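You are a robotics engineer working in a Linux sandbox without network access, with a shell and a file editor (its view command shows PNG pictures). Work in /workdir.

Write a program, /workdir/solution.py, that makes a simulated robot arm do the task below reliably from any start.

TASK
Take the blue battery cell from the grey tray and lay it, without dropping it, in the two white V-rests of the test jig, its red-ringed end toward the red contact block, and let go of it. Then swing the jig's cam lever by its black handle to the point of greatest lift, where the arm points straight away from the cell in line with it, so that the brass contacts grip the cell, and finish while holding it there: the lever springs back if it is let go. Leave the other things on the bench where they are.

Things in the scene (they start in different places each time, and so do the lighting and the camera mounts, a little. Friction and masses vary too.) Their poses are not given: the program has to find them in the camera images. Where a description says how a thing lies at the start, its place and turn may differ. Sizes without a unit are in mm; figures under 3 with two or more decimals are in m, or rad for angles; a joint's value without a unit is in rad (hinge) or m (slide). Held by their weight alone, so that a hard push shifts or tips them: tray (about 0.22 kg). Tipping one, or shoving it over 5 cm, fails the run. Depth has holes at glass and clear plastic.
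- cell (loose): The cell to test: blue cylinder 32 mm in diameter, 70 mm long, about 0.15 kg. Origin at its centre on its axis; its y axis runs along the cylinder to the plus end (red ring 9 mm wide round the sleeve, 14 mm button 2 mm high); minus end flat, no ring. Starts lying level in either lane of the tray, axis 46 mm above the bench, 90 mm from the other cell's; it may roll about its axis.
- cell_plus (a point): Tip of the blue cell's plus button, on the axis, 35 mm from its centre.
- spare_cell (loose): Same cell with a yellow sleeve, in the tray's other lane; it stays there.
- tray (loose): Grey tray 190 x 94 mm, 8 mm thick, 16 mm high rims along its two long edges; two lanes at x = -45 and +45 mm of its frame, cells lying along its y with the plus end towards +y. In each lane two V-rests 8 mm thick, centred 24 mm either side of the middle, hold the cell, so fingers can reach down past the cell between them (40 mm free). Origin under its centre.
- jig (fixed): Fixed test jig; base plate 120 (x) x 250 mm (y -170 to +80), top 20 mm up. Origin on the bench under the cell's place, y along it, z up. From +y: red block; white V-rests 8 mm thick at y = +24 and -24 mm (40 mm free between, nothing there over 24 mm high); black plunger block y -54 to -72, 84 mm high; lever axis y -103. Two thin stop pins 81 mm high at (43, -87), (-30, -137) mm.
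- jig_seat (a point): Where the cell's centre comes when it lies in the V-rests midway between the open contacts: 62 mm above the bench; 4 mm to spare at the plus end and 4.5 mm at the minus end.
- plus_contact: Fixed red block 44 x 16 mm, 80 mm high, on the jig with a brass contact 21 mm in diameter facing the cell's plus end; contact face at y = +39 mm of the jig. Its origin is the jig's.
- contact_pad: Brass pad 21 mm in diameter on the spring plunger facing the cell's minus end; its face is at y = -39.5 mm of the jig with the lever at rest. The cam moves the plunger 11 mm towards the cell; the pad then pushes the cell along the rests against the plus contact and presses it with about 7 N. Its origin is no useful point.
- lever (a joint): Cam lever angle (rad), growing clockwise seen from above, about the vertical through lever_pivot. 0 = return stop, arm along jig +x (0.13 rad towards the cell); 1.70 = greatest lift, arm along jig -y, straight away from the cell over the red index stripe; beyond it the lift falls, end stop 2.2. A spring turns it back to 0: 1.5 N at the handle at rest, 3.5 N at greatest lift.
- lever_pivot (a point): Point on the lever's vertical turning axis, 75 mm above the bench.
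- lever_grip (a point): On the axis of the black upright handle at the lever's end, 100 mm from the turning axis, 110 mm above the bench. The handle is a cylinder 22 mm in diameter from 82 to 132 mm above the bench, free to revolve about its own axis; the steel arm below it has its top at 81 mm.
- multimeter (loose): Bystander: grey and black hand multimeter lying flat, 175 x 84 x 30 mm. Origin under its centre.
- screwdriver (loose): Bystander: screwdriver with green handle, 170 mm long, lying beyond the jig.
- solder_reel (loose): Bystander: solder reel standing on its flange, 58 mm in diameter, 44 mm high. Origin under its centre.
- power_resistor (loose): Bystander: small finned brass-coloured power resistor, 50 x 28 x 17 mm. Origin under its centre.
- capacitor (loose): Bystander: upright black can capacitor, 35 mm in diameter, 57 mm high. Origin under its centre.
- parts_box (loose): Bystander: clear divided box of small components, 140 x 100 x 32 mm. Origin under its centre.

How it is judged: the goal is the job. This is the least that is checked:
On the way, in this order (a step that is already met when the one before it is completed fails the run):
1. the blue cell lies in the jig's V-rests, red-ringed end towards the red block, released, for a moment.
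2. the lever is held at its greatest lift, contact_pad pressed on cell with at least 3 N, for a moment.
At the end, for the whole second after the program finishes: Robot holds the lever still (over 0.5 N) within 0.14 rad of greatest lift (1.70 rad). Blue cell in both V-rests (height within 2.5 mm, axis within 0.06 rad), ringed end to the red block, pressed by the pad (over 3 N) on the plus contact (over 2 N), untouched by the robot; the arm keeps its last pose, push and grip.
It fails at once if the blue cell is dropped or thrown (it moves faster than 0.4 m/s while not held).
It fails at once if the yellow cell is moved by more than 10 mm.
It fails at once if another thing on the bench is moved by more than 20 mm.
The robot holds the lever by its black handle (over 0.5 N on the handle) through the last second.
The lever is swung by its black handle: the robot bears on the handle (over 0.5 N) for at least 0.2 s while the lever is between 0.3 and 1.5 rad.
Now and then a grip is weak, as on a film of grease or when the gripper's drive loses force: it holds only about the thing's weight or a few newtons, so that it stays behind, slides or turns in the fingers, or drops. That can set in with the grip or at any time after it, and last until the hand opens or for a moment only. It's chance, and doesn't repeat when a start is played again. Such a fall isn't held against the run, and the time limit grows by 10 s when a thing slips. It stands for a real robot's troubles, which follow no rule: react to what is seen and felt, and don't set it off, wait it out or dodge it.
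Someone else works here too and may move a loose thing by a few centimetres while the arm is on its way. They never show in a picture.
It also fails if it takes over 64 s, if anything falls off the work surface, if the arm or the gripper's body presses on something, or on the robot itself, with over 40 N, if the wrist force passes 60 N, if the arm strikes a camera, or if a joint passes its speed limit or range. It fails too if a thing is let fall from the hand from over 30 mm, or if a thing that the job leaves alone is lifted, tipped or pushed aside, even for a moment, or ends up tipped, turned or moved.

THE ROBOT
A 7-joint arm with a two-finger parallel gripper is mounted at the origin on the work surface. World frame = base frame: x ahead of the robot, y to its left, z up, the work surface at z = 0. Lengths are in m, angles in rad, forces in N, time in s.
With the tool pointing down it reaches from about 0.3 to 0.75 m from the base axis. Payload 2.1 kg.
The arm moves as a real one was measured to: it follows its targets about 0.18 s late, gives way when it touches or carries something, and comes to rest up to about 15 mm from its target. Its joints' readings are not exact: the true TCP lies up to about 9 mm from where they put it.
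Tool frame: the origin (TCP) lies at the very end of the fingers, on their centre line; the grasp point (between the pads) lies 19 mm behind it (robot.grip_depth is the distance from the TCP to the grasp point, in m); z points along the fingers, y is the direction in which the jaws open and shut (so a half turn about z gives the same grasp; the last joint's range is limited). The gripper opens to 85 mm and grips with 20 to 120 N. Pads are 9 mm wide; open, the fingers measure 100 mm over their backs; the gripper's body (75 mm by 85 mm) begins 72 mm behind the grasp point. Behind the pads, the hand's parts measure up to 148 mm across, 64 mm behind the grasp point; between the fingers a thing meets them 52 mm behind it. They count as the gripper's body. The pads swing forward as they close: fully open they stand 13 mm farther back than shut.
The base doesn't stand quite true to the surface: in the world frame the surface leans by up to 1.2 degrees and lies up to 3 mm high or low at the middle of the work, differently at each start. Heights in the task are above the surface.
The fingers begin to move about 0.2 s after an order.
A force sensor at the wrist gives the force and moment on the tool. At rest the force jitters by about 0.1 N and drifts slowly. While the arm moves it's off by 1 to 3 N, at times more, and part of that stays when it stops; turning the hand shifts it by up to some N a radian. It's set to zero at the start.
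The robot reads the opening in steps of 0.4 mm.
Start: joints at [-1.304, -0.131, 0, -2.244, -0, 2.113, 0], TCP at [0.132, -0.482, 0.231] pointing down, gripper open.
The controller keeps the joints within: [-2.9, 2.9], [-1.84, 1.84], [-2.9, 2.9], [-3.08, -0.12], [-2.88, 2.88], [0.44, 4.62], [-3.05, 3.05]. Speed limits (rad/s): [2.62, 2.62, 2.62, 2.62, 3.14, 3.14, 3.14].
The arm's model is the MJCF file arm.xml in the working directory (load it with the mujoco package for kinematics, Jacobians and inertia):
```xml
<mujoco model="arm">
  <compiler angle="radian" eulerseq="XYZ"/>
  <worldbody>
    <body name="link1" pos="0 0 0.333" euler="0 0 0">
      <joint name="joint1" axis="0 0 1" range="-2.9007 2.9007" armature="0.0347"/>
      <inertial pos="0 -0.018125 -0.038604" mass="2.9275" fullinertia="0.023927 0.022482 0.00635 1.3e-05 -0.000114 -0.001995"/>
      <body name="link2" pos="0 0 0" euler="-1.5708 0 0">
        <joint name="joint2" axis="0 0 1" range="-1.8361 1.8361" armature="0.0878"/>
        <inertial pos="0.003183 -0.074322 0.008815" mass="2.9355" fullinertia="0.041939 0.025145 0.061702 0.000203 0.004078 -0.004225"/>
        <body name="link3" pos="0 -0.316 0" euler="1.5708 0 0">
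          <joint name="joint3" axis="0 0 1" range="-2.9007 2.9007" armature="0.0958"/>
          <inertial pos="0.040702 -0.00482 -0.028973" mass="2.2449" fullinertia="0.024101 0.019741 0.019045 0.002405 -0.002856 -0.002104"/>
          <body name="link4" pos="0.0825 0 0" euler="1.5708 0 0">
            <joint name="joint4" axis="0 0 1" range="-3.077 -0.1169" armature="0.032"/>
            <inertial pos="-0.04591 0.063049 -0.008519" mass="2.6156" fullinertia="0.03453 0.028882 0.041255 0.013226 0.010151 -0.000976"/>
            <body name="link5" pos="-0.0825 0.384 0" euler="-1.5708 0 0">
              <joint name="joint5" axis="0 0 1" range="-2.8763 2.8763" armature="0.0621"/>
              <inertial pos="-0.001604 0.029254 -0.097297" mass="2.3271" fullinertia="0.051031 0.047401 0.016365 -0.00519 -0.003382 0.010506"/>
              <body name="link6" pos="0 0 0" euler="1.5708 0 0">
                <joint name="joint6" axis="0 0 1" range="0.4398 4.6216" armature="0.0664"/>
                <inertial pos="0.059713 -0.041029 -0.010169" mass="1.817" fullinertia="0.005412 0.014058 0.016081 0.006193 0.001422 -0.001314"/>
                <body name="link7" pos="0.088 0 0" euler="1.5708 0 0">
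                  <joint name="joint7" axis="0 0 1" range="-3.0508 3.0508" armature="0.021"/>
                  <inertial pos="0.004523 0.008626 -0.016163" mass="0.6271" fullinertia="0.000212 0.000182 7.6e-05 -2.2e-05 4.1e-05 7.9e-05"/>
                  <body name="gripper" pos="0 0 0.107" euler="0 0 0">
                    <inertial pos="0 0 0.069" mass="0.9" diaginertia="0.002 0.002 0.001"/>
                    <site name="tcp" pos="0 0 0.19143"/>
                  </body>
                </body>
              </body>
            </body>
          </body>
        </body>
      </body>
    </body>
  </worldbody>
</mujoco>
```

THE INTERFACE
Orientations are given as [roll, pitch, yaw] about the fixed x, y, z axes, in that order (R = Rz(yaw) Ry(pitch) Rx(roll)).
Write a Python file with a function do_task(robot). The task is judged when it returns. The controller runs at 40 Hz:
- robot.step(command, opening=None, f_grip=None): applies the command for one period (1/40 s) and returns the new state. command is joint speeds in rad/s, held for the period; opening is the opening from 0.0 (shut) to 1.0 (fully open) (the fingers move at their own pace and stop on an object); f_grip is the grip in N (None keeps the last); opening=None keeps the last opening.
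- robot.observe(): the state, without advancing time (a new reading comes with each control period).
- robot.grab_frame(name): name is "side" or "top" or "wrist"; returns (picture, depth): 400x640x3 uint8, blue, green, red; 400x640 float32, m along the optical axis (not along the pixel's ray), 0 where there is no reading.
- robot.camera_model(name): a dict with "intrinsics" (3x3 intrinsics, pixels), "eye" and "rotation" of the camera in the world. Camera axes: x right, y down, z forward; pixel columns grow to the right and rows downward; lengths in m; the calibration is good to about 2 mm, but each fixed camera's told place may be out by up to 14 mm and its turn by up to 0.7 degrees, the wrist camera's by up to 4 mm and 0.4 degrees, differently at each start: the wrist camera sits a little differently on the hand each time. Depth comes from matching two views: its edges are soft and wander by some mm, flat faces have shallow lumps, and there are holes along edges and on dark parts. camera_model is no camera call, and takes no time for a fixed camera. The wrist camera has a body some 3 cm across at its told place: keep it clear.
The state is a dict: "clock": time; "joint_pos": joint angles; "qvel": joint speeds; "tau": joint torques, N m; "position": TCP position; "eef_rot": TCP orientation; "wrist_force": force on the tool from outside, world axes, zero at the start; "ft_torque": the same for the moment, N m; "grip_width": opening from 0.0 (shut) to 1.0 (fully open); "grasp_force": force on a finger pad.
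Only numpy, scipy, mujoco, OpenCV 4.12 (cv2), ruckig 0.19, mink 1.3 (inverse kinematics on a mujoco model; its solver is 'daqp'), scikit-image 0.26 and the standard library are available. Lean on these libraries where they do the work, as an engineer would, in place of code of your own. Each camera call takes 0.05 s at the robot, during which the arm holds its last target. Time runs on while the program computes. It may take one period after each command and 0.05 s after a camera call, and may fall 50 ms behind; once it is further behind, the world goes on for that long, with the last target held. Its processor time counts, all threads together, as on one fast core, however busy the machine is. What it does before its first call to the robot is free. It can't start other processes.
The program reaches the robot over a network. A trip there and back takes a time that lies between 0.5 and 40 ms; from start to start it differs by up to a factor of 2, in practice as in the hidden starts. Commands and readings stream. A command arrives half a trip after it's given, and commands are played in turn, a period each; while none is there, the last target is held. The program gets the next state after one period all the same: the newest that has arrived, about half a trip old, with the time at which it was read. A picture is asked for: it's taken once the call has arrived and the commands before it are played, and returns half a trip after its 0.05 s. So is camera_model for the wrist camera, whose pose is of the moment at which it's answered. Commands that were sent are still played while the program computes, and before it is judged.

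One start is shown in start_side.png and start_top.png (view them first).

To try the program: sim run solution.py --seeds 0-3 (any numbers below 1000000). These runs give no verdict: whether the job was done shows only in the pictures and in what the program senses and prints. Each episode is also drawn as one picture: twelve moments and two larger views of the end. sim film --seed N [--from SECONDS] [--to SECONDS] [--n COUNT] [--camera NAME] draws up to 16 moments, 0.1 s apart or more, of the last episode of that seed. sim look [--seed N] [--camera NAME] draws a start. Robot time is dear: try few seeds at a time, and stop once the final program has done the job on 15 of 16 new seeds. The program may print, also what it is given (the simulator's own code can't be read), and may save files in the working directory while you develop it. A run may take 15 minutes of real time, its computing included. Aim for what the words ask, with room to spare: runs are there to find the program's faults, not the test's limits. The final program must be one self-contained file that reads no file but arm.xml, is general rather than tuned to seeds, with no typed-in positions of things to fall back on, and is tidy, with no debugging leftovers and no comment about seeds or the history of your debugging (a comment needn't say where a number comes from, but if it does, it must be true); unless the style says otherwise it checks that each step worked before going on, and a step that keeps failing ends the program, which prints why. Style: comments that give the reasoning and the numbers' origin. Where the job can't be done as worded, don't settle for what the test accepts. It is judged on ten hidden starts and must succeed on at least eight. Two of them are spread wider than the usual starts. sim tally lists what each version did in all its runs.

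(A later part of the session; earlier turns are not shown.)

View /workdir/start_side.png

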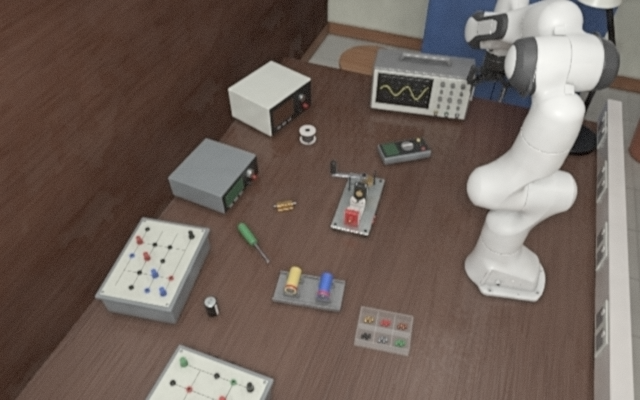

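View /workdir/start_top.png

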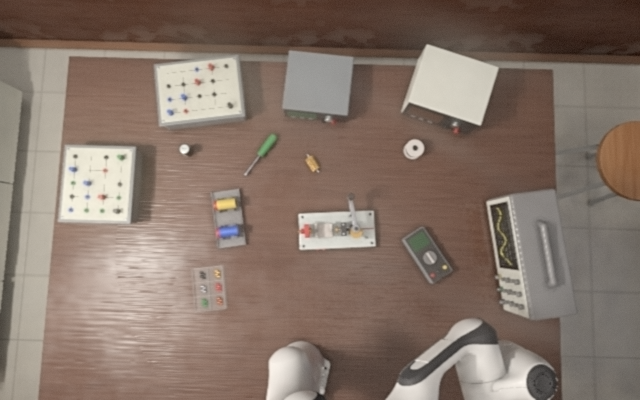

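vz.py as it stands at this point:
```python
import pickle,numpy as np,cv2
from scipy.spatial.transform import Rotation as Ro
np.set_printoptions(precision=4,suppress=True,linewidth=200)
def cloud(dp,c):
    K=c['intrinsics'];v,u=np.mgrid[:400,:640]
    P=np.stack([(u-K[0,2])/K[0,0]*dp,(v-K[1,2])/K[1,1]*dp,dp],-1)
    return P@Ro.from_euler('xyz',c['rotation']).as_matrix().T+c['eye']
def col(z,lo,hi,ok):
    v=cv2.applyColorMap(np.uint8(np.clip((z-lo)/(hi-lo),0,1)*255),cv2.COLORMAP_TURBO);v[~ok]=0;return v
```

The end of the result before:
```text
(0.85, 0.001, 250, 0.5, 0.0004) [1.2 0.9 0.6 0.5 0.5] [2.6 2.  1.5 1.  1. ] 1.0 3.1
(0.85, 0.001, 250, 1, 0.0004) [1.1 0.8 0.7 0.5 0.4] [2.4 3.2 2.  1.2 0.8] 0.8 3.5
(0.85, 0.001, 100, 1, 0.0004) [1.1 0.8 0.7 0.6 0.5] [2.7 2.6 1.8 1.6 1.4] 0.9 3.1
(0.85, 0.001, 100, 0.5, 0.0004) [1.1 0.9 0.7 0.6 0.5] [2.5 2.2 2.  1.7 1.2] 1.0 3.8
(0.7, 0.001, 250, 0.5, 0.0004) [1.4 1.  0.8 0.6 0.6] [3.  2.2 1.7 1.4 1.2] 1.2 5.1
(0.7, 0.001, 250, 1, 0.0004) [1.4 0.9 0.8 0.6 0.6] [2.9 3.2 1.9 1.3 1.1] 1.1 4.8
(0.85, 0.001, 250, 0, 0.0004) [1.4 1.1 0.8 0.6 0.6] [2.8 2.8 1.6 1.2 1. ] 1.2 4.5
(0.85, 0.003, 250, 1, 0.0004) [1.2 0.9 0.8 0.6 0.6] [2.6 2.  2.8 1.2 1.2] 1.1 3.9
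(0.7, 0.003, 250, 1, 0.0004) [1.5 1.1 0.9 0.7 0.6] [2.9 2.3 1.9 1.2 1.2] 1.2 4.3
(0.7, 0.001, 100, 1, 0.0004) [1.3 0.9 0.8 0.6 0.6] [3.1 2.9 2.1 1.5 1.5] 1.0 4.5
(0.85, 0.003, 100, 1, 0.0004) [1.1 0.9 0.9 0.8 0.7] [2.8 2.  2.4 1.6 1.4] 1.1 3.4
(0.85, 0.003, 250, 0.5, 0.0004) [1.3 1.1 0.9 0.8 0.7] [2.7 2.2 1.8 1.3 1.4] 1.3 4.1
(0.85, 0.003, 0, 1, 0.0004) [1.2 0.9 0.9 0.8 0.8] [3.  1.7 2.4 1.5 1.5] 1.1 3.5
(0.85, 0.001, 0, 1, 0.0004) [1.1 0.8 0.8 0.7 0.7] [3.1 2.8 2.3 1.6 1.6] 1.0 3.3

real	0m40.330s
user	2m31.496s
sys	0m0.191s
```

```bash
cd /workdir; cat > solution.py <<'E'
"""Lay the blue cell in the test jig and hold the cam lever at its greatest lift.

The fixed cameras only say roughly where to go: they may be out by centimetres.
Every precise move is aimed with the wrist camera, which shares the arm's joint
errors, so that these cancel between seeing a thing and reaching for it.
Units are m, rad, N and s. "Given" marks a number from the task description.
"""
from collections import deque
from typing import NamedTuple

import cv2
import mink
import mujoco
import numpy as np
import ruckig
from scipy.optimize import least_squares
from scipy.spatial.transform import Rotation

cv2.setNumThreads(1)  # all threads' time is charged to the robot's clock

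# --- The cell (given, but for the ring's place, measured in wrist pictures) ---
CELL_RADIUS = 0.016
CELL_HALF = 0.035
RING = (0.0225, 0.0315)  # along the axis, from the centre

# --- The jig, in its own frame (given, but for the red block's y, measured) ---
PLATE_X, PLATE_Y, PLATE_TOP = (-0.060, 0.060), (-0.170, 0.080), 0.020
BLOCK_X, BLOCK_Y, BLOCK_TOP = (-0.022, 0.022), (0.044, 0.060), 0.080
SEAT = np.array([0.0, 0.0, 0.062])
PIVOT_Y = -0.103
LEVER_LENGTH = 0.100
LEVER_ARM_TOP = 0.081
LEVER_REST_HEADING = 0.13
GREATEST_LIFT = 1.70
HANDLE_DIAMETER, HANDLE_TOP = 0.022, 0.132

# --- The hand (given) ---
FULL_OPENING = 0.085
GRIP_DEPTH = 0.019

X, Y, Z = np.eye(3)


class Failure(Exception):
    """A step did not work; the caller may try it again."""


class Slipped(Failure):
    """The thing in the hand has slid or gone."""


def unit(v):
    return v / np.linalg.norm(v, axis=-1, keepdims=True)


def wrap(angle):
    return (angle + np.pi) % (2 * np.pi) - np.pi


def turn(rotation_vector):
    return Rotation.from_rotvec(rotation_vector).as_matrix()


def swing(a, b):
    """Rotation vector of the shortest turn from unit vector a to unit vector b."""
    axis = np.cross(a, b)
    size = np.linalg.norm(axis)
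    return axis * np.arctan2(size, a @ b) / max(size, 1e-12)


class Pose(NamedTuple):
    """A frame in the world."""
    p: np.ndarray
    R: np.ndarray

    def to_world(self, points):
        return np.asarray(points) @ self.R.T + self.p

    def to_local(self, points):
        return (np.asarray(points) - self.p) @ self.R

    def shifted(self, offset):
        return Pose(self.p + offset, self.R)

    def backed_off(self, distance):
        """For a hand pose: drawn back along the fingers."""
        return self.shifted(-distance * self.R[:, 2])


class Cell(NamedTuple):
    centre: np.ndarray
    axis: np.ndarray  # towards the red ring

    def in_frame(self, frame):
        return Cell(frame.to_local(self.centre), self.axis @ frame.R)


def hand_rotation(x_direction, up):
    """Fingers pointing against `up`, the tool's x as near to x_direction as can be."""
    y = unit(np.cross(-up, x_direction))
    return np.column_stack([np.cross(y, -up), y, -up])


def handle_place(angle, height):
    """Point on the handle's axis, in the jig's frame, at a lever angle."""
    heading = LEVER_REST_HEADING - angle
    return np.array([LEVER_LENGTH * np.cos(heading),
                     PIVOT_Y + LEVER_LENGTH * np.sin(heading), height])


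# =============================================================================
# Seeing
# =============================================================================

class View:
    """One colour and depth picture, with its points in the world."""

    def __init__(self, image, depth, model, hand, eye_shift):
        self.image, self.depth, self.hand = image, depth, hand
        self.K = np.asarray(model["intrinsics"])
        self.camera = Pose(np.asarray(model["eye"]) + eye_shift,
                           Rotation.from_euler("xyz", model["rotation"]).as_matrix())
        self.points = (cv2.rgbd_points if False else self._unproject)(depth)
        self.valid = depth > 0
        # Nearest surface about each pixel: tells what is hidden, despite soft edges.
        self.nearest = cv2.erode(np.where(self.valid, depth, np.float32(9)), np.ones((5, 5)))
        self._fit_bench()
        hue, saturation, value = cv2.split(cv2.cvtColor(image, cv2.COLOR_BGR2HSV))
        self.blue = (hue > 100) & (hue < 130) & (saturation > 70) & (value > 40)
        # The brown bench has nearly the same hue as red, but is much paler.
        self.red = ((hue < 7) | (hue > 165)) & (saturation > 110) & (value > 70)

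    def _unproject(self, depth):
        rows, columns = np.indices(depth.shape, dtype=np.float32)
        scaled = np.dstack([columns * depth, rows * depth, depth])
        return cv2.transform(scaled, np.column_stack(
            [self.camera.R @ np.linalg.inv(self.K), self.camera.p]))

    def _fit_bench(self):
        """The bench is the plane that most points near z = 0 lie on."""
        points = self.points[::6, ::6][self.valid[::6, ::6]].astype(float)
        points = points[(abs(points[:, 2]) < 0.05) & (np.hypot(*points[:, :2].T) < 1.0)]
        if len(points) < 200:
            raise Failure("the bench is not in view")
        design = np.column_stack([points[:, :2], np.ones(len(points))])
        plane = np.array([0, 0, np.median(points[:, 2])])
        for band in (0.015, 0.010, 0.006, 0.004, 0.003):
            near = abs(points[:, 2] - design @ plane) < band
            plane = np.linalg.lstsq(design[near], points[near, 2], rcond=None)[0]
        self.up = unit(np.array([-plane[0], -plane[1], 1.0]))
        self._bench_level = plane[2] * self.up[2]

    def height(self, points):
        return points @ self.up - self._bench_level

    def on_bench(self, point):
        return point - self.height(point) * self.up

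    def project(self, points):
        """Pixels and depths of world points."""
        local = self.camera.to_local(points)
        return (local @ self.K.T)[..., :2] / local[..., 2:], local[..., 2]

    def sample(self, picture, pixels):
        """Nearest-pixel values; 0 outside the picture."""
        column, row = np.moveaxis(np.rint(pixels).astype(int), -1, 0)
        rows, columns = picture.shape
        inside = (column >= 0) & (column < columns) & (row >= 0) & (row < rows)
        return picture[row.clip(0, rows - 1), column.clip(0, columns - 1)] * inside

    def colour(self, blue, green, red):
        """A weighted sum of the colour channels."""
        return self.image.astype(np.float32) @ np.float32([blue, green, red])

    def blobs(self, mask, min_area):
        """Yield (points, area facing the camera) for each connected patch of a mask."""
        count, labels, stats, _ = cv2.connectedComponentsWithStats(mask.astype(np.uint8))
        for label in range(1, count):
            left, top, width, height, pixels = stats[label]
            if pixels < 12:
                continue
            box = np.s_[top:top + height, left:left + width]
            own = (labels[box] == label) & self.valid[box]
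            if own.sum() < 8:
                continue
            area = pixels * (np.median(self.depth[box][own]) / self.K[0, 0]) ** 2
            if area >= min_area:
                yield self.points[box][own].astype(float), area


class Edges:
    """Colour edges found near where a model puts them.

    Depth edges wander by millimetres, colour edges do not; so depth fixes only
    the distance of a thing, and its outline in the colour picture fixes the rest.
    """

    def __init__(self, view, feature, points, tangents, outwards, reach):
        """Look within `reach` (m) for the steepest outward fall of `feature`."""
        self.view = view
        pixels, depths = view.project(points)
        along = unit(view.project(points + 1e-3 * tangents)[0] - pixels)
        normals = np.column_stack([along[:, 1], -along[:, 0]])
        out = view.project(points + 1e-3 * outwards)[0] - pixels
        normals *= np.sign((normals * out).sum(1))[:, None]
        self.scale = depths / view.K[0, 0]  # metres per pixel

        span = max(reach / np.median(self.scale), 3.0)
        steps = np.arange(-span, span + 0.1, 0.25)
        lines = (pixels[:, None] + steps[:, None] * normals[:, None]).astype(np.float32)
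        profiles = cv2.remap(feature, lines, None, cv2.INTER_LINEAR,
                             borderMode=cv2.BORDER_REPLICATE)
        fall = -cv2.GaussianBlur(np.gradient(profiles, 0.25, axis=1), (13, 1), 3)
        best = fall.argmax(1)
        self.pixels = pixels + steps[best, None] * normals
        self.normals = normals
        # A fall of 8 grey levels a pixel is well above the pictures' noise.
        self.found = ((fall.max(1) > 8) & (best > 0) & (best < len(steps) - 1)
                      & (view.sample(view.nearest, self.pixels) > depths - 0.022))

    def misses(self, points):
        """How far (m) the same model points, moved, lie from the edges found."""
        offsets = ((self.view.project(points)[0] - self.pixels) * self.normals).sum(1)
        return (offsets * self.scale)[self.found]


def robust_fit(misses, count):
    """Parameters, in thousandths, that bring most misses within about half a mm."""
    fit = least_squares(lambda x: 1e3 * misses(1e-3 * x), np.zeros(count), loss="soft_l1",
                        f_scale=0.5, x_scale="jac", ftol=1e-3, max_nfev=20)
    return 1e-3 * fit.x


def spot_cell(view):
    """Rough pose of the blue cell: the largest blue patch of about its size."""
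    best = None
    # Side on, the sleeve shows 32 x 58 mm; the plugs on the boards are far smaller.
    for points, area in view.blobs(view.blue, min_area=5e-4):
        middle = np.median(points, axis=0)
        if (area < 3.5e-3 and -0.01 < view.height(middle) < 0.25
                and 0.2 < np.hypot(*middle[:2]) < 0.9 and (best is None or area > best[0])):
            best = area, points[np.linalg.norm(points - middle, axis=1) < 0.045], middle
    if best is None:
        raise Failure("the blue cell is not in view")
    _, sleeve, middle = best
    red = view.points[view.red & view.valid]
    red = red[np.linalg.norm(red - middle, axis=1) < 0.050]
    axis = np.linalg.svd(sleeve - sleeve.mean(0), full_matrices=False)[2][0]
    along = (red - middle) @ axis
    # The ring lies in line with the sleeve and closer to it than other red things.
    ring = (np.linalg.norm(np.cross(red - middle, axis), axis=1) < 0.020) & (abs(along) < 0.040)
    if ring.sum() < 3:
        raise Failure("the cell's red ring is not in view")
    axis = axis * np.sign(np.median(along[ring]))
    # The points seen lie on the near side, some 3/4 of a radius from the axis.
    away = unit(np.cross(axis, np.cross(middle - view.camera.p, axis)))
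    ring_middle = np.median(abs(along[ring]))
    return Cell(middle + 0.75 * CELL_RADIUS * away + (ring_middle - np.mean(RING)) * axis, axis)


def cell_outline(cell, eye):
    """(points, tangents, outwards) of the sleeve's two sides and the ring's two rims."""
    side = unit(np.cross(cell.axis, eye - cell.centre))
    front = np.cross(side, cell.axis)

    def radial(angles):
        return np.outer(np.cos(angles), front) + np.outer(np.sin(angles), side)

    grazing = np.arccos(CELL_RADIUS / ((eye - cell.centre) @ front))
    out = radial(np.repeat([-grazing, grazing], 16))
    along = np.tile(np.linspace(-0.028, 0.018, 16), 2)
    sides = (cell.centre + np.outer(along, cell.axis) + CELL_RADIUS * out,
             np.tile(cell.axis, (32, 1)), out)
    out = radial(np.tile(np.linspace(-0.8, 0.8, 10), 2))
    rims = (cell.centre + np.outer(np.repeat(RING, 10), cell.axis) + CELL_RADIUS * out,
            np.cross(cell.axis, out), np.outer(np.repeat([-1, 1], 10), cell.axis))
    return sides, rims


def measure_cell(view):
    """Pose of the blue cell from a wrist picture, by fitting the cylinder."""
    cell, eye = spot_cell(view), view.camera.p
    core = cv2.erode(view.blue.astype(np.uint8), np.ones((5, 5))).astype(bool)
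    surface = view.points[core & view.valid].astype(float)
    surface = surface[np.linalg.norm(surface - cell.centre, axis=1) < 0.045]
    if len(surface) < 60:
        raise Failure("too little of the cell is in view")
    surface = surface[::max(1, len(surface) // 120)]
    blueness, redness = view.colour(1, -0.5, -0.5), view.colour(-0.5, -0.5, 1)

    for reach in (0.008, 0.004, 0.003):
        sides, rims = cell_outline(cell, eye)
        side_edges, rim_edges = Edges(view, blueness, *sides, reach), Edges(view, redness, *rims, reach)
        across = np.linalg.svd(cell.axis[None])[2][1:]

        def moved(x):
            return Cell(cell.centre + x[:3], unit(cell.axis + x[3:] @ across))

        def surface_misses(trial):
            return np.linalg.norm(np.cross(surface - trial.centre, trial.axis), axis=1) - CELL_RADIUS

        def misses(x):
            trial = moved(x)
            sides, rims = cell_outline(trial, eye)
            return np.concatenate([0.4 * surface_misses(trial),
                                   side_edges.misses(sides[0]), rim_edges.misses(rims[0])])

        cell = moved(robust_fit(misses, 5))
    if rim_edges.found.sum() < 5 or np.median(abs(surface_misses(cell))) > 0.002:
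        raise Failure("the blue patch does not fit the cell's shape")
    return cell


def spot_jig(view):
    """Rough pose of the jig: try each red patch as the block, at every heading."""
    ys = np.linspace(-0.160, 0.070, 12)
    model = np.array([(x, y, z) for y in ys for x, z in
                      [(-0.075, 0), (-0.047, PLATE_TOP), (0.047, PLATE_TOP), (0.075, 0)]]
                     + [(x, y, 0) for x in (-0.04, 0, 0.04) for y in (-0.185, 0.095)])
    block = np.array([0, np.mean(BLOCK_Y), 0])
    headings = np.arange(0, 2 * np.pi, 0.03)
    rotations = turn(swing(Z, view.up)) @ turn(np.outer(headings, Z))
    heights = view.height(view.points)
    best_score, best = 0, None
    # The block's top is 44 x 16 mm; a third of it will do.
    for points, _ in view.blobs(view.red & (abs(heights - BLOCK_TOP) < 0.012), min_area=2.3e-4):
        foot = view.on_bench(points.mean(0))
        pixels, depths = view.project(foot + (model - block) @ rotations.transpose(0, 2, 1))
        seen = view.sample(view.depth, pixels)
        scores = ((seen > 0) & (abs(seen - depths) < 0.008)).mean(1)
        # Several neighbouring headings score alike: take the middle of them.
        index = np.convolve(np.tile(scores, 3), np.hanning(9), "same")[len(scores):-len(scores)].argmax()
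        if scores[index] > best_score:
            best_score, best = scores[index], Pose(foot - rotations[index] @ block, rotations[index])
    if best_score < 0.5:
        raise Failure("the jig is not in view")
    return best


def rectangle_outline(xs, ys, z, count, eye):
    """(points, tangents, outwards) of those edges of a box's top that show no side face."""
    corners = np.array([(xs[0], ys[0], z), (xs[1], ys[0], z), (xs[1], ys[1], z), (xs[0], ys[1], z)])
    rows = []
    for start, end in zip(corners, np.roll(corners, -1, axis=0)):
        tangent = unit(end - start)
        outward = np.cross(tangent, Z)
        if unit(eye - start) @ outward < 0.03:
            rows += [(start + u * (end - start), tangent, outward) for u in np.linspace(0.1, 0.9, count)]
    return np.array(rows).transpose(1, 0, 2)


def measure_jig(view, guess):
    """Refine the jig's pose on the outlines of its plate and its red block."""
    jig = Pose(view.on_bench(guess.p), turn(swing(guess.R[:, 2], view.up)) @ guess.R)
    eye = jig.to_local(view.camera.p)
    parts = [(view.colour(0.5, 0.5, 0), rectangle_outline(PLATE_X, PLATE_Y, PLATE_TOP, 24, eye)),
             (view.colour(-0.5, -0.5, 1), rectangle_outline(BLOCK_X, BLOCK_Y, BLOCK_TOP, 12, eye))]
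    for reach in (0.012, 0.005, 0.003):
        edges = [Edges(view, feature, jig.to_world(points), tangents @ jig.R.T, outwards @ jig.R.T, reach)
                 for feature, (points, tangents, outwards) in parts]

        def moved(x):
            return Pose(jig.to_world([x[0], x[1], 0]), jig.R @ turn(x[2] * Z))

        def misses(x):
            trial = moved(x)
            return np.concatenate([found.misses(trial.to_world(outline[0]))
                                   for found, (_, outline) in zip(edges, parts)])

        if sum(found.found.sum() for found in edges) < 20:
            raise Failure("too little of the jig's outline is in view")
        jig = moved(robust_fit(misses, 3))
    # Edges of both directions must agree with the pose, or it could slide along one.
    outwards = np.concatenate([outline[2][found.found] for found, (_, outline) in zip(edges, parts)])
    if abs(outwards[abs(misses(np.zeros(3))) < 0.0015, :2]).sum(0).min() < 8:
        raise Failure("the jig's outline does not fit")
    return jig


def measure_lever(view, jig):
    """The lever's angle, from the top of its steel arm between hub and handle."""
    local = jig.to_local(view.points[view.valid & (abs(view.height(view.points) - LEVER_ARM_TOP) < 0.004)])
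    x, y = local[:, 0], local[:, 1] - PIVOT_Y
    angles = wrap(LEVER_REST_HEADING - np.arctan2(y, x))
    radii = np.hypot(x, y)
    angles = angles[(radii > 0.035) & (radii < 0.080) & (angles > -0.3) & (angles < 2.4)]
    if len(angles) < 60:
        raise Failure("the lever's arm is not in view")
    return np.median(angles)


def wrist_mount_error(view):
    """How far the wrist camera misplaces things near the fingers, in the tool's frame.

    The open pads are in the picture and their true place is known: faces half
    the opening from the centre line, 9 mm wide (given), upper ends 58 mm behind
    the TCP (the mean of measurements over many mounts).
    """
    points = view.hand.to_local(view.points[view.valid & (view.depth < 0.2)])
    x, y, z = points.T
    finger = (abs(x) < 0.015) & (abs(abs(y) - FULL_OPENING / 2) < 0.012)
    middle = finger & (z > -0.052) & (z < -0.026)
    if min((middle & (y > 0)).sum(), (middle & (y < 0)).sum()) < 50:
        raise Failure("the wrist camera does not see the fingers")
    face, other_face = (np.percentile(abs(y[middle & side]), 10) for side in (y > 0, y < 0))
    # The camera sits to the -y side, so it is the +y pad whose face it sees well.
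    top = np.percentile(z[finger & (y > 0) & (y < face + 0.0007) & (z > -0.070)], 2)
    front = np.percentile(x[finger & (z > top + 0.029) & (z < top + 0.038)], 20)
    return np.array([front + 0.0045, (face - other_face) / 2, top + 0.058])


# =============================================================================
# Moving
# =============================================================================

class Arm:
    """Follows Cartesian paths to about a millimetre.

    The arm acts as a spring and damper pulling each joint to its target against
    dry friction. The constants were fitted to logged moves. Targets are set
    ahead of the path by what it takes to overcome damping, inertia and friction.
    """

    PERIOD = 1 / 40
    DELAY = 4  # periods from a command to its effect in the readings
    JOINT_SPRING = np.diag([40.0, 30, 50, 25, 35, 25, 10])
    JOINT_DAMPER = np.diag([4.0, 6, 5, 5, 3, 2, 1])
    FLANGE_SPRING = np.array([400.0] * 3 + [15.0] * 3)
    FLANGE_DAMPER = np.array([37.0] * 3 + [2.0] * 3)
    FRICTION = np.array([0.8, 1.15, 0.8, 1.0, 0.7, 0.6, 0.5])  # N m
    MAX_COMMAND = 2.2  # rad/s, under the lowest speed limit of 2.62
    CRASH_FORCE = 25.0  # well short of the 40 N that fails the run

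    def __init__(self, robot):
        self.robot = robot
        self.model = mujoco.MjModel.from_xml_path("arm.xml")
        self.model.jnt_range[:] += [0.12, -0.12]  # room for the targets' lead
        self.ik = mink.Configuration(self.model)
        self.reach = mink.FrameTask("tcp", "site", position_cost=1.0, orientation_cost=1.0)
        # A weak pull on joint 3 keeps the elbow up unless a joint limit needs it moved.
        self.elbow = mink.PostureTask(self.model, cost=[0, 0, 0.03, 0, 0, 0, 0])
        self.elbow.set_target(np.zeros(7))
        self.limits = [mink.ConfigurationLimit(self.model)]

        self.state = robot.observe()
        self.sent = np.array(self.state["joint_pos"])
        self.ik.update(self.sent)
        self.goal = self.pose
        self.planned = deque([self.sent] * (self.DELAY + 1), maxlen=self.DELAY + 1)
        self.speed = np.zeros(7)
        self.integral = np.zeros(7)
        self.opening, self.grip_force = FULL_OPENING, 40.0
        self.held_width = None  # set while something is gripped
        self.mount_error = np.zeros(3)

    @property
    def pose(self):
        return Pose(np.array(self.state["position"]),
                    Rotation.from_euler("xyz", self.state["eef_rot"]).as_matrix())

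    @property
    def width(self):
        return self.state["grip_width"] * FULL_OPENING

    @property
    def force(self):
        return np.array(self.state["wrist_force"])

    def look(self, name="wrist"):
        image, depth = self.robot.grab_frame(name)
        model = self.robot.camera_model(name)
        self.state = self.robot.observe()
        shift = -self.pose.R @ self.mount_error if name == "wrist" else 0
        return View(image, depth, model, self.pose, shift)

    def step(self, goal):
        """One control period towards a hand pose."""
        self.goal = goal
        self.reach.set_target(mink.SE3.from_rotation_and_translation(mink.SO3.from_matrix(goal.R), goal.p))
        for _ in range(2):
            self.ik.integrate_inplace(mink.solve_ik(
                self.ik, [self.reach, self.elbow], 1.0, "daqp", damping=1e-4, limits=self.limits), 1.0)
        q, data = self.ik.q, self.ik.data
        speed = (q - self.planned[-1]) / self.PERIOD
        acceleration, self.speed = (speed - self.speed) / self.PERIOD, speed
        error = self.planned[0] - self.state["joint_pos"]
        self.planned.append(q)

        jacobian, inertial = np.zeros((6, 7)), np.zeros(7)
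        flange = data.body("gripper")
        mujoco.mj_jac(self.model, data, jacobian[:3], jacobian[3:], flange.xpos, flange.id)
        mujoco.mj_crb(self.model, data)
        mujoco.mj_mulM(self.model, data, inertial, acceleration)
        spring = self.JOINT_SPRING + jacobian.T * self.FLANGE_SPRING @ jacobian
        damper = self.JOINT_DAMPER + jacobian.T * self.FLANGE_DAMPER @ jacobian

        # Gains tuned on a model of the arm. Only 80 % of the friction is cancelled
        # outright, as more would make the joints hunt; a bounded integral, active
        # at low speed, finds the rest and carries the load.
        learning = (abs(error) > 0.0004) & (abs(speed) < 0.15)
        self.integral += 200 * self.PERIOD * error.clip(-0.006, 0.006) * learning
        self.integral = self.integral.clip(-1.5, 1.5)
        friction = self.FRICTION * (0.8 * np.tanh(speed / 0.01 + error / 0.002) + self.integral)
        target = q + np.linalg.solve(spring, damper @ speed + inertial + friction) + 0.5 * error.clip(-0.02, 0.02)

        command = ((target - self.sent) / self.PERIOD).clip(-self.MAX_COMMAND, self.MAX_COMMAND)
        self.sent = self.sent + command * self.PERIOD
        self.state = self.robot.step(command, opening=self.opening / FULL_OPENING, f_grip=self.grip_force)

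    def check_grip(self):
        """The jaws close in when the thing slides off the pads, and part if it forces them."""
        if self.held_width is not None and abs(self.width - self.held_width) > 0.005:
            self.held_width = None
            raise Slipped(f"the grip is lost (opening {1e3 * self.width:.0f} mm)")

    def follow(self, path, duration, ramp=0.35, touch=None):
        """Run along path(0..1), taking `duration` at full speed plus a smooth `ramp`.

        With `touch`, stop once that much force opposes the fingers, and return True.
        """
        plan, trajectory = ruckig.InputParameter(1), ruckig.Trajectory(1)
        speed = 1 / max(duration, 0.05)
        plan.target_position, plan.max_velocity = [1.0], [speed]
        plan.max_acceleration, plan.max_jerk = [2 * speed / ramp], [4 * speed / ramp ** 2]
        ruckig.Ruckig(1).calculate(plan, trajectory)

        # The sensor's offset changes with the pose, so forces count from the move's start.
        rest_force, recent = self.force, deque(maxlen=3)
        progress = rate = 0.0
        count = int(trajectory.duration / self.PERIOD) + 1 + (self.DELAY if touch else 0)
        for tick in range(1, count + 1):
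            (progress,), (rate,), _ = trajectory.at_time(min(tick * self.PERIOD, trajectory.duration))
            self.step(path(progress))
            recent.append(self.force - rest_force)
            force = np.mean(recent, axis=0)
            if np.linalg.norm(force) > self.CRASH_FORCE:
                self.give_way()
                raise Failure("the hand ran into something")
            if touch and -force @ self.goal.R[:, 2] > touch:
                self.give_way()
                return True
            try:
                self.check_grip()
            except Slipped:
                for fraction in np.linspace(1, 0, 10):  # brake in a quarter of a second
                    progress = min(progress + fraction * rate * self.PERIOD, 1.0)
                    self.step(path(progress))
                raise
        return False

    def give_way(self):
        """Stop pushing: bring the goal back to where the hand is."""
        start, end = self.goal, self.pose.p
        for fraction in np.linspace(0.25, 1, 4):
            self.step(start.shifted(fraction * (end - start.p)))

    def move(self, goal, speed=0.35, touch=None):
        """Go to a pose, round the base rather than across it."""
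        def coordinates(pose):
            azimuth = np.arctan2(pose.p[1], pose.p[0])
            tilt = swing(-Z, pose.R[:, 2])
            x_axis = turn(-tilt) @ pose.R[:, 0]
            # The yaw is counted from the azimuth, as joint 7 is, so that the hand
            # never turns through that joint's stop.
            twist = wrap(np.arctan2(x_axis[1], x_axis[0]) - azimuth)
            return np.array([np.hypot(*pose.p[:2]), azimuth, pose.p[2], twist, *tilt])

        def path(u):
            radius, azimuth, z, twist, *tilt = start + u * change
            yaw = azimuth + twist
            return Pose(np.array([radius * np.cos(azimuth), radius * np.sin(azimuth), z]),
                        turn(tilt) @ hand_rotation([np.cos(yaw), np.sin(yaw), 0], Z))

        start = coordinates(self.goal)
        change = coordinates(goal) - start
        if abs(change[3]) > np.pi and abs(self.ik.q[6] - wrap(change[3])) < 3.3 and abs(wrap(change[3])) < 0.4:
            change[3] = wrap(change[3])  # a small correction just across the seam
        distance = np.linalg.norm(change[:3] * [1, start[0], 1])
        duration = max(distance / speed, abs(change[3]) / 1.5, np.linalg.norm(change[4:]) / 0.6)
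        return self.follow(path, duration, ramp=0.25 + 0.6 * speed, touch=touch)

    def settle(self, tolerance=0.001, patience=1.0):
        """Wait until the hand is still and at its goal, or patience runs out."""
        trail = deque(maxlen=self.DELAY + 1)
        for _ in range(int(patience / self.PERIOD)):
            self.step(self.goal)
            self.check_grip()
            trail.append(self.pose.p)
            if (len(trail) == trail.maxlen and np.ptp(trail, axis=0).max() < 0.0004
                    and np.linalg.norm(trail[-1] - self.goal.p) < tolerance):
                break

    def wait_for_fingers(self):
        """They start 0.2 s after an order (given); then wait until they have stopped."""
        widths = deque(maxlen=5)
        for tick in range(60):
            self.step(self.goal)
            widths.append(self.width)
            if tick >= 14 and np.ptp(widths) < 0.0005:
                break

    def grip(self, width, force):
        """Close on a thing of known width."""
        self.opening, self.grip_force = 0.0, force
        self.wait_for_fingers()
        if abs(self.width - width) > 0.004:
            raise Failure(f"the jaws closed to {1e3 * self.width:.0f} mm, not {1e3 * width:.0f}")
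        self.held_width = self.width

    def release(self, opening):
        self.held_width, self.opening = None, opening
        self.wait_for_fingers()


# =============================================================================
# The job
# =============================================================================

class Job:
    CELL_OPENING = 0.054  # 11 mm to spare each side of the cell, 40 mm short of its neighbour
    HANDLE_OPENING = 0.060
    LOOK_HEIGHT = 0.175  # fingertips clear the handle, the tallest thing in the work, by 43 mm
    CARRY_HEIGHT = 0.125  # cell's underside 25 mm over the jig's blocks
    HANDLE_GRIP_HEIGHT = 0.096  # fingertips 15 mm over the steel arm, pads along the handle
    TRIES = 4

    def __init__(self, robot):
        self.arm = Arm(robot)
        self.home = self.arm.pose
        self.jig = None

    def run(self):
        self.arm.mount_error = self.attempt("calibrating the wrist camera",
                                            lambda: wrist_mount_error(self.arm.look()))
        self.jig = self.attempt("finding the jig", lambda: self.spot(spot_jig, ("top", "side")))
        self.attempt("loading the cell", self.load_cell, self.withdraw)
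        self.attempt("swinging the lever", self.clamp_cell, self.leave_lever)

    def attempt(self, name, step, recover=lambda: None):
        for _ in range(self.TRIES):
            try:
                return step()
            except Failure as reason:
                self.say(f"{name}: {reason}")
                recover()
        raise Failure(f"{name} failed {self.TRIES} times")

    def say(self, text):
        print(f"{self.arm.state['clock']:5.1f} s  {text}")

    def spot(self, finder, cameras):
        for name in cameras[:-1]:
            try:
                return finder(self.arm.look(name))
            except Failure:
                pass
        return finder(self.arm.look(cameras[-1]))

    def go_and_look(self, goal, speed=0.35, tolerance=0.001):
        self.arm.move(goal, speed)
        self.arm.settle(tolerance)
        return self.arm.look()

    def rise(self, height, speed=0.25):
        """Draw the hand back along the fingers to at least a height."""
        goal = self.arm.goal
        if goal.p[2] < height - 0.002:
            self.arm.move(goal.backed_off((height - goal.p[2]) / -goal.R[2, 2]), speed)

    def withdraw(self):
        self.arm.release(self.CELL_OPENING)
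        self.rise(self.LOOK_HEIGHT)
        self.arm.settle(0.005)

    # --- The cell ---

    def load_cell(self):
        self.pick(self.spot(spot_cell, ("top", "side", "wrist")))
        self.place()

    def grasp_pose(self, view, cell):
        depth = min(GRIP_DEPTH, view.height(cell.centre) - 0.004)
        return Pose(cell.centre - depth * view.up, hand_rotation(-cell.axis, view.up))

    def pick(self, rough):
        arm = self.arm
        arm.opening = self.CELL_OPENING
        # The camera goes on the ring's side, where it sees the ring of the held cell.
        view = self.go_and_look(Pose(np.array([*rough.centre[:2], self.LOOK_HEIGHT]),
                                     hand_rotation(-rough.axis, Z)), 0.5, 0.005)
        grasp = self.grasp_pose(view, measure_cell(view))
        # Someone may have moved it meanwhile: look again with the fingertips just above it.
        for _ in range(self.TRIES):
            view = self.go_and_look(grasp.backed_off(0.050), 0.2, 0.002)
            aimed, grasp = grasp, self.grasp_pose(view, measure_cell(view))
            if np.linalg.norm(grasp.p - aimed.p) < 0.005:
                break
        else:
            raise Failure("the cell does not stay put")
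        if arm.move(grasp, 0.07, touch=6.0):
            raise Failure("the fingers touched something on the way down")
        arm.settle()
        view = arm.look()
        grasp = self.grasp_pose(view, measure_cell(view))
        if np.linalg.norm(grasp.p - arm.pose.p) > 0.008:
            raise Failure("the cell is not between the fingers")
        if abs(view.hand.to_local(grasp.p)[1]) > 0.001:  # off centre, a finger would drag the tray
            arm.move(grasp, 0.05)
            arm.settle()
        arm.grip(2 * CELL_RADIUS, 60.0)
        self.bench_level = view.on_bench(grasp.p)[2]

    def seating_pose(self, held):
        """The hand pose that puts a cell, held as given in the tool's frame, in the seat."""
        upright = hand_rotation(-self.jig.R[:, 1], self.jig.R[:, 2])
        R = upright @ turn(swing(held.axis, -X))
        return Pose(self.jig.to_world(SEAT) - R @ held.centre, R)

    def seat_error(self, cell):
        local = cell.in_frame(self.jig)
        return local.centre - SEAT, np.linalg.norm(swing(local.axis, Y))

    def place(self):
        arm = self.arm
        carry = self.bench_level + self.CARRY_HEIGHT - GRIP_DEPTH
        self.rise(carry, 0.15)
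        arm.settle(0.005)
        view = arm.look()
        held = measure_cell(view).in_frame(view.hand)
        self.say(f"held {held}")
        seat = self.seating_pose(held)
        view = self.go_and_look(Pose(np.array([*seat.p[:2], carry]), seat.R), 0.25, 0.003)
        self.jig = measure_jig(view, spot_jig(view))
        for _ in range(self.TRIES):
            seat = self.seating_pose(measure_cell(view).in_frame(view.hand))
            up = self.jig.R[:, 2]
            view = self.go_and_look(seat.shifted(0.042 * up), 0.12)
            self.jig = measure_jig(view, self.jig)
            offset, tilt = self.seat_error(measure_cell(view))
            self.say(f"above {offset * 1e3} {tilt:.3f}")
            if np.hypot(*offset[:2]) < 0.002:
                break
        seat = self.seating_pose(measure_cell(view).in_frame(view.hand))
        arm.move(seat.shifted(0.008 * up), 0.05, touch=5.0)
        arm.settle(patience=0.4)
        touched = arm.move(seat.shifted(-0.003 * up), 0.015, touch=3.0)
        arm.settle(0.003, 0.3)
        view = arm.look()
        self.jig = measure_jig(view, self.jig)
        offset, tilt = self.seat_error(measure_cell(view))
        self.say(f"down {touched} {offset * 1e3} {tilt:.3f}")
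        arm.release(self.CELL_OPENING)
        self.rise(self.jig.p[2] + self.LOOK_HEIGHT)
        arm.settle(0.005)
        view = arm.look()
        self.jig = measure_jig(view, self.jig)
        offset, tilt = self.seat_error(measure_cell(view))
        self.say(f"released {offset * 1e3} {tilt:.3f}")

    # --- The lever ---

    def lever_pose(self, angle):
        """Jaws square to the lever's path: its spring then bears on a pad, not on friction."""
        point = handle_place(angle, self.HANDLE_GRIP_HEIGHT)
        outward = self.jig.R @ (point - [0, PIVOT_Y, point[2]])
        return Pose(self.jig.to_world(point), hand_rotation(outward, self.jig.R[:, 2]))

    def clamp_cell(self):
        arm = self.arm
        arm.opening = self.HANDLE_OPENING
        view = self.go_and_look(self.lever_pose(0).backed_off(0.060), tolerance=0.002)
        self.jig = measure_jig(view, self.jig)
        start = measure_lever(view, self.jig)
        self.say(f"lever {start:.3f}")
        if arm.move(self.lever_pose(start), 0.08, touch=6.0):
            raise Failure("the fingers touched something on the way down")
        arm.settle()
        arm.look()
        arm.grip(HANDLE_DIAMETER, 40.0)
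        arm.follow(lambda u: self.lever_pose(start + u * (GREATEST_LIFT - start)), 2.5)
        arm.settle(0.002)
        view = arm.look()
        self.jig = measure_jig(view, self.jig)
        self.say(f"lever {measure_lever(view, self.jig):.3f}")

    def leave_lever(self):
        self.withdraw()


def do_task(robot):
    job = Job(robot)
    try:
        job.run()
    except Failure as reason:
        job.say(f"gave up: {reason}")
E
sed -i 's/(cv2.rgbd_points if False else self._unproject)(depth)/self._unproject(depth)/' solution.py
cat > off.py <<'E'
from vz import *
from solution import *
import solution as S,time
def mk(t,sh=0):
    im,dp,c,s=t[:4];h=Pose(s['position'],Ro.from_euler('xyz',s['eef_rot']).as_matrix());return View(im,dp,c,h,-h.R@sh if np.ndim(sh) else 0)
def draw(v,cell=None,jig=None,z=3):
    im=cv2.resize(v.image,None,fx=z,fy=z,interpolation=cv2.INTER_CUBIC);P=[]
    if cell: P+=[o[0] for o in cell_outline(cell,v.camera.p)]+[cell_outline(Cell(cell.centre-cell.axis*(RING[0]+.035),cell.axis),v.camera.p)[1][0][:10]]
    if jig:
        P+=[jig.to_world(rectangle_outline(PLATE_X,PLATE_Y,PLATE_TOP,24,np.array([0,0,1.]))[0]),jig.to_world(rectangle_outline(BLOCK_X,BLOCK_Y,BLOCK_TOP,8,np.array([0,.05,1.]))[0])]
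        P+=[jig.to_world([handle_place(0,.132),[0,PIVOT_Y,.081]])]
    for p in v.project(np.vstack(P))[0]: cv2.circle(im,tuple(np.rint((p+.5)*z-.5).astype(int)),1,(0,255,0),-1)
    return im
def yaw(j): return np.arctan2(j.R[1,0],j.R[0,0])
if __name__=='__main__':
    D,L=pickle.load(open('d/p1.pkl','rb'));D0,_=pickle.load(open('d/p0.pkl','rb'))
    for t in (D['start'],D0['wrist'],D['c1'],D['l1'],D['j3']): print(wrist_mount_error(mk(t))*1e3)
    o=[]
    for n,t in list(D0.items())[:2]+list(D.items())[1:]:
        t0=time.process_time();v=mk(t);print(n,'view',round(time.process_time()-t0,3));c=j=None
        for f in (spot_cell,measure_cell,spot_jig,lambda v:measure_jig(v,j),lambda v:measure_lever(v,j)):
            t0=time.process_time()
            try:
                r=f(v)
                if isinstance(r,Pose): j=r;print('  jig',r.p,yaw(r),end='')
                elif isinstance(r,Cell): c=r;print('  ',r,v.height(r.centre),end='')
                else: print('  lever',r,end='')
                print(' t',round(time.process_time()-t0,3))
            except Failure as e: print('  F',e)
            except AttributeError: pass
        if n in('c2','j1','j2','l1'): o.append(draw(v,c if n=='c2' else None,j if n!='c2' else None,4)[(400,0)[n=='l1']:,800:1500][:800] if n!='l1' else draw(v,None,j,3)[:800,650:1350])
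    cv2.imwrite('m.png',np.vstack([np.hstack(o[:2]),np.hstack(o[2:])]))
E
OMP_NUM_THREADS=1 python off.py
```

View /workdir/m.png

```text
[ 1.938  -0.7442 -1.6346]
[ 2.1028 -0.7678 -1.7915]
[ 1.9054 -0.7647 -1.4183]
[ 1.8721 -0.7419 -1.7397]
[ 2.0281 -0.7274 -1.3963]
top view 0.008
  F the cell's red ring is not in view
  F the cell's red ring is not in view
  jig [0.4808 0.028  0.0132] -0.22314562877903013 t 0.04
  jig [0.4798 0.0277 0.0132] -0.22165147759693185 t 0.016
  F the lever's arm is not in view
side view 0.012
  F the cell's red ring is not in view
  F the cell's red ring is not in view
  jig [ 0.4665  0.0389 -0.0084] -0.13308672573188127 t 0.007
  jig [ 0.4624  0.0363 -0.0084] -0.1829779134648947 t 0.018
  F the lever's arm is not in view
c1 view 0.027
   Cell(centre=array([0.5288, 0.2839, 0.0595]), axis=array([-0.0607,  0.9962,  0.0618])) 0.04770216221458171 t 0.003
   Cell(centre=array([0.5285, 0.2833, 0.057 ]), axis=array([-0.0677,  0.9976,  0.0173])) 0.0452409142755786 t 0.041
  F the jig is not in view
c2 view 0.006
   Cell(centre=array([0.5279, 0.2847, 0.0592]), axis=array([-0.0578,  0.9973,  0.0463])) 0.04779133611132109 t 0.003
   Cell(centre=array([0.5275, 0.2841, 0.0567]), axis=array([-0.0632,  0.9979,  0.0124])) 0.0453144925244289 t 0.038
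  F the jig is not in view
j1 view 0.007
  F the blue cell is not in view
  F the blue cell is not in view
  jig [0.4797 0.0211 0.0088] -0.22319249026093152 t 0.005
  jig [0.4793 0.0177 0.0088] -0.21654858105727587 t 0.016
  lever -0.04923902596433516 t 0.003
j2 view 0.007
  F the blue cell is not in view
  F the blue cell is not in view
  jig [0.4789 0.0233 0.0079] -0.22319844797995053 t 0.022
  jig [0.4782 0.021  0.0079] -0.2173615902261428 t 0.015
  lever -0.011085958891819736 t 0.003
l1 view 0.007
  F the cell's red ring is not in view
  F the cell's red ring is not in view
  jig [0.4838 0.0168 0.006 ] -0.253149810151341 t 0.006
  jig [0.4813 0.0179 0.006 ] -0.21180458974340494 t 0.019
  lever 0.006104341827191995 t 0.003
j3 view 0.007
  F the blue cell is not in view
  F the blue cell is not in view
  jig [0.4813 0.0227 0.0087] -0.2532491898799133 t 0.028
  jig [0.4809 0.0229 0.0087] -0.21321942238289937 t 0.016
  lever 0.007911214635837771 t 0.003
```

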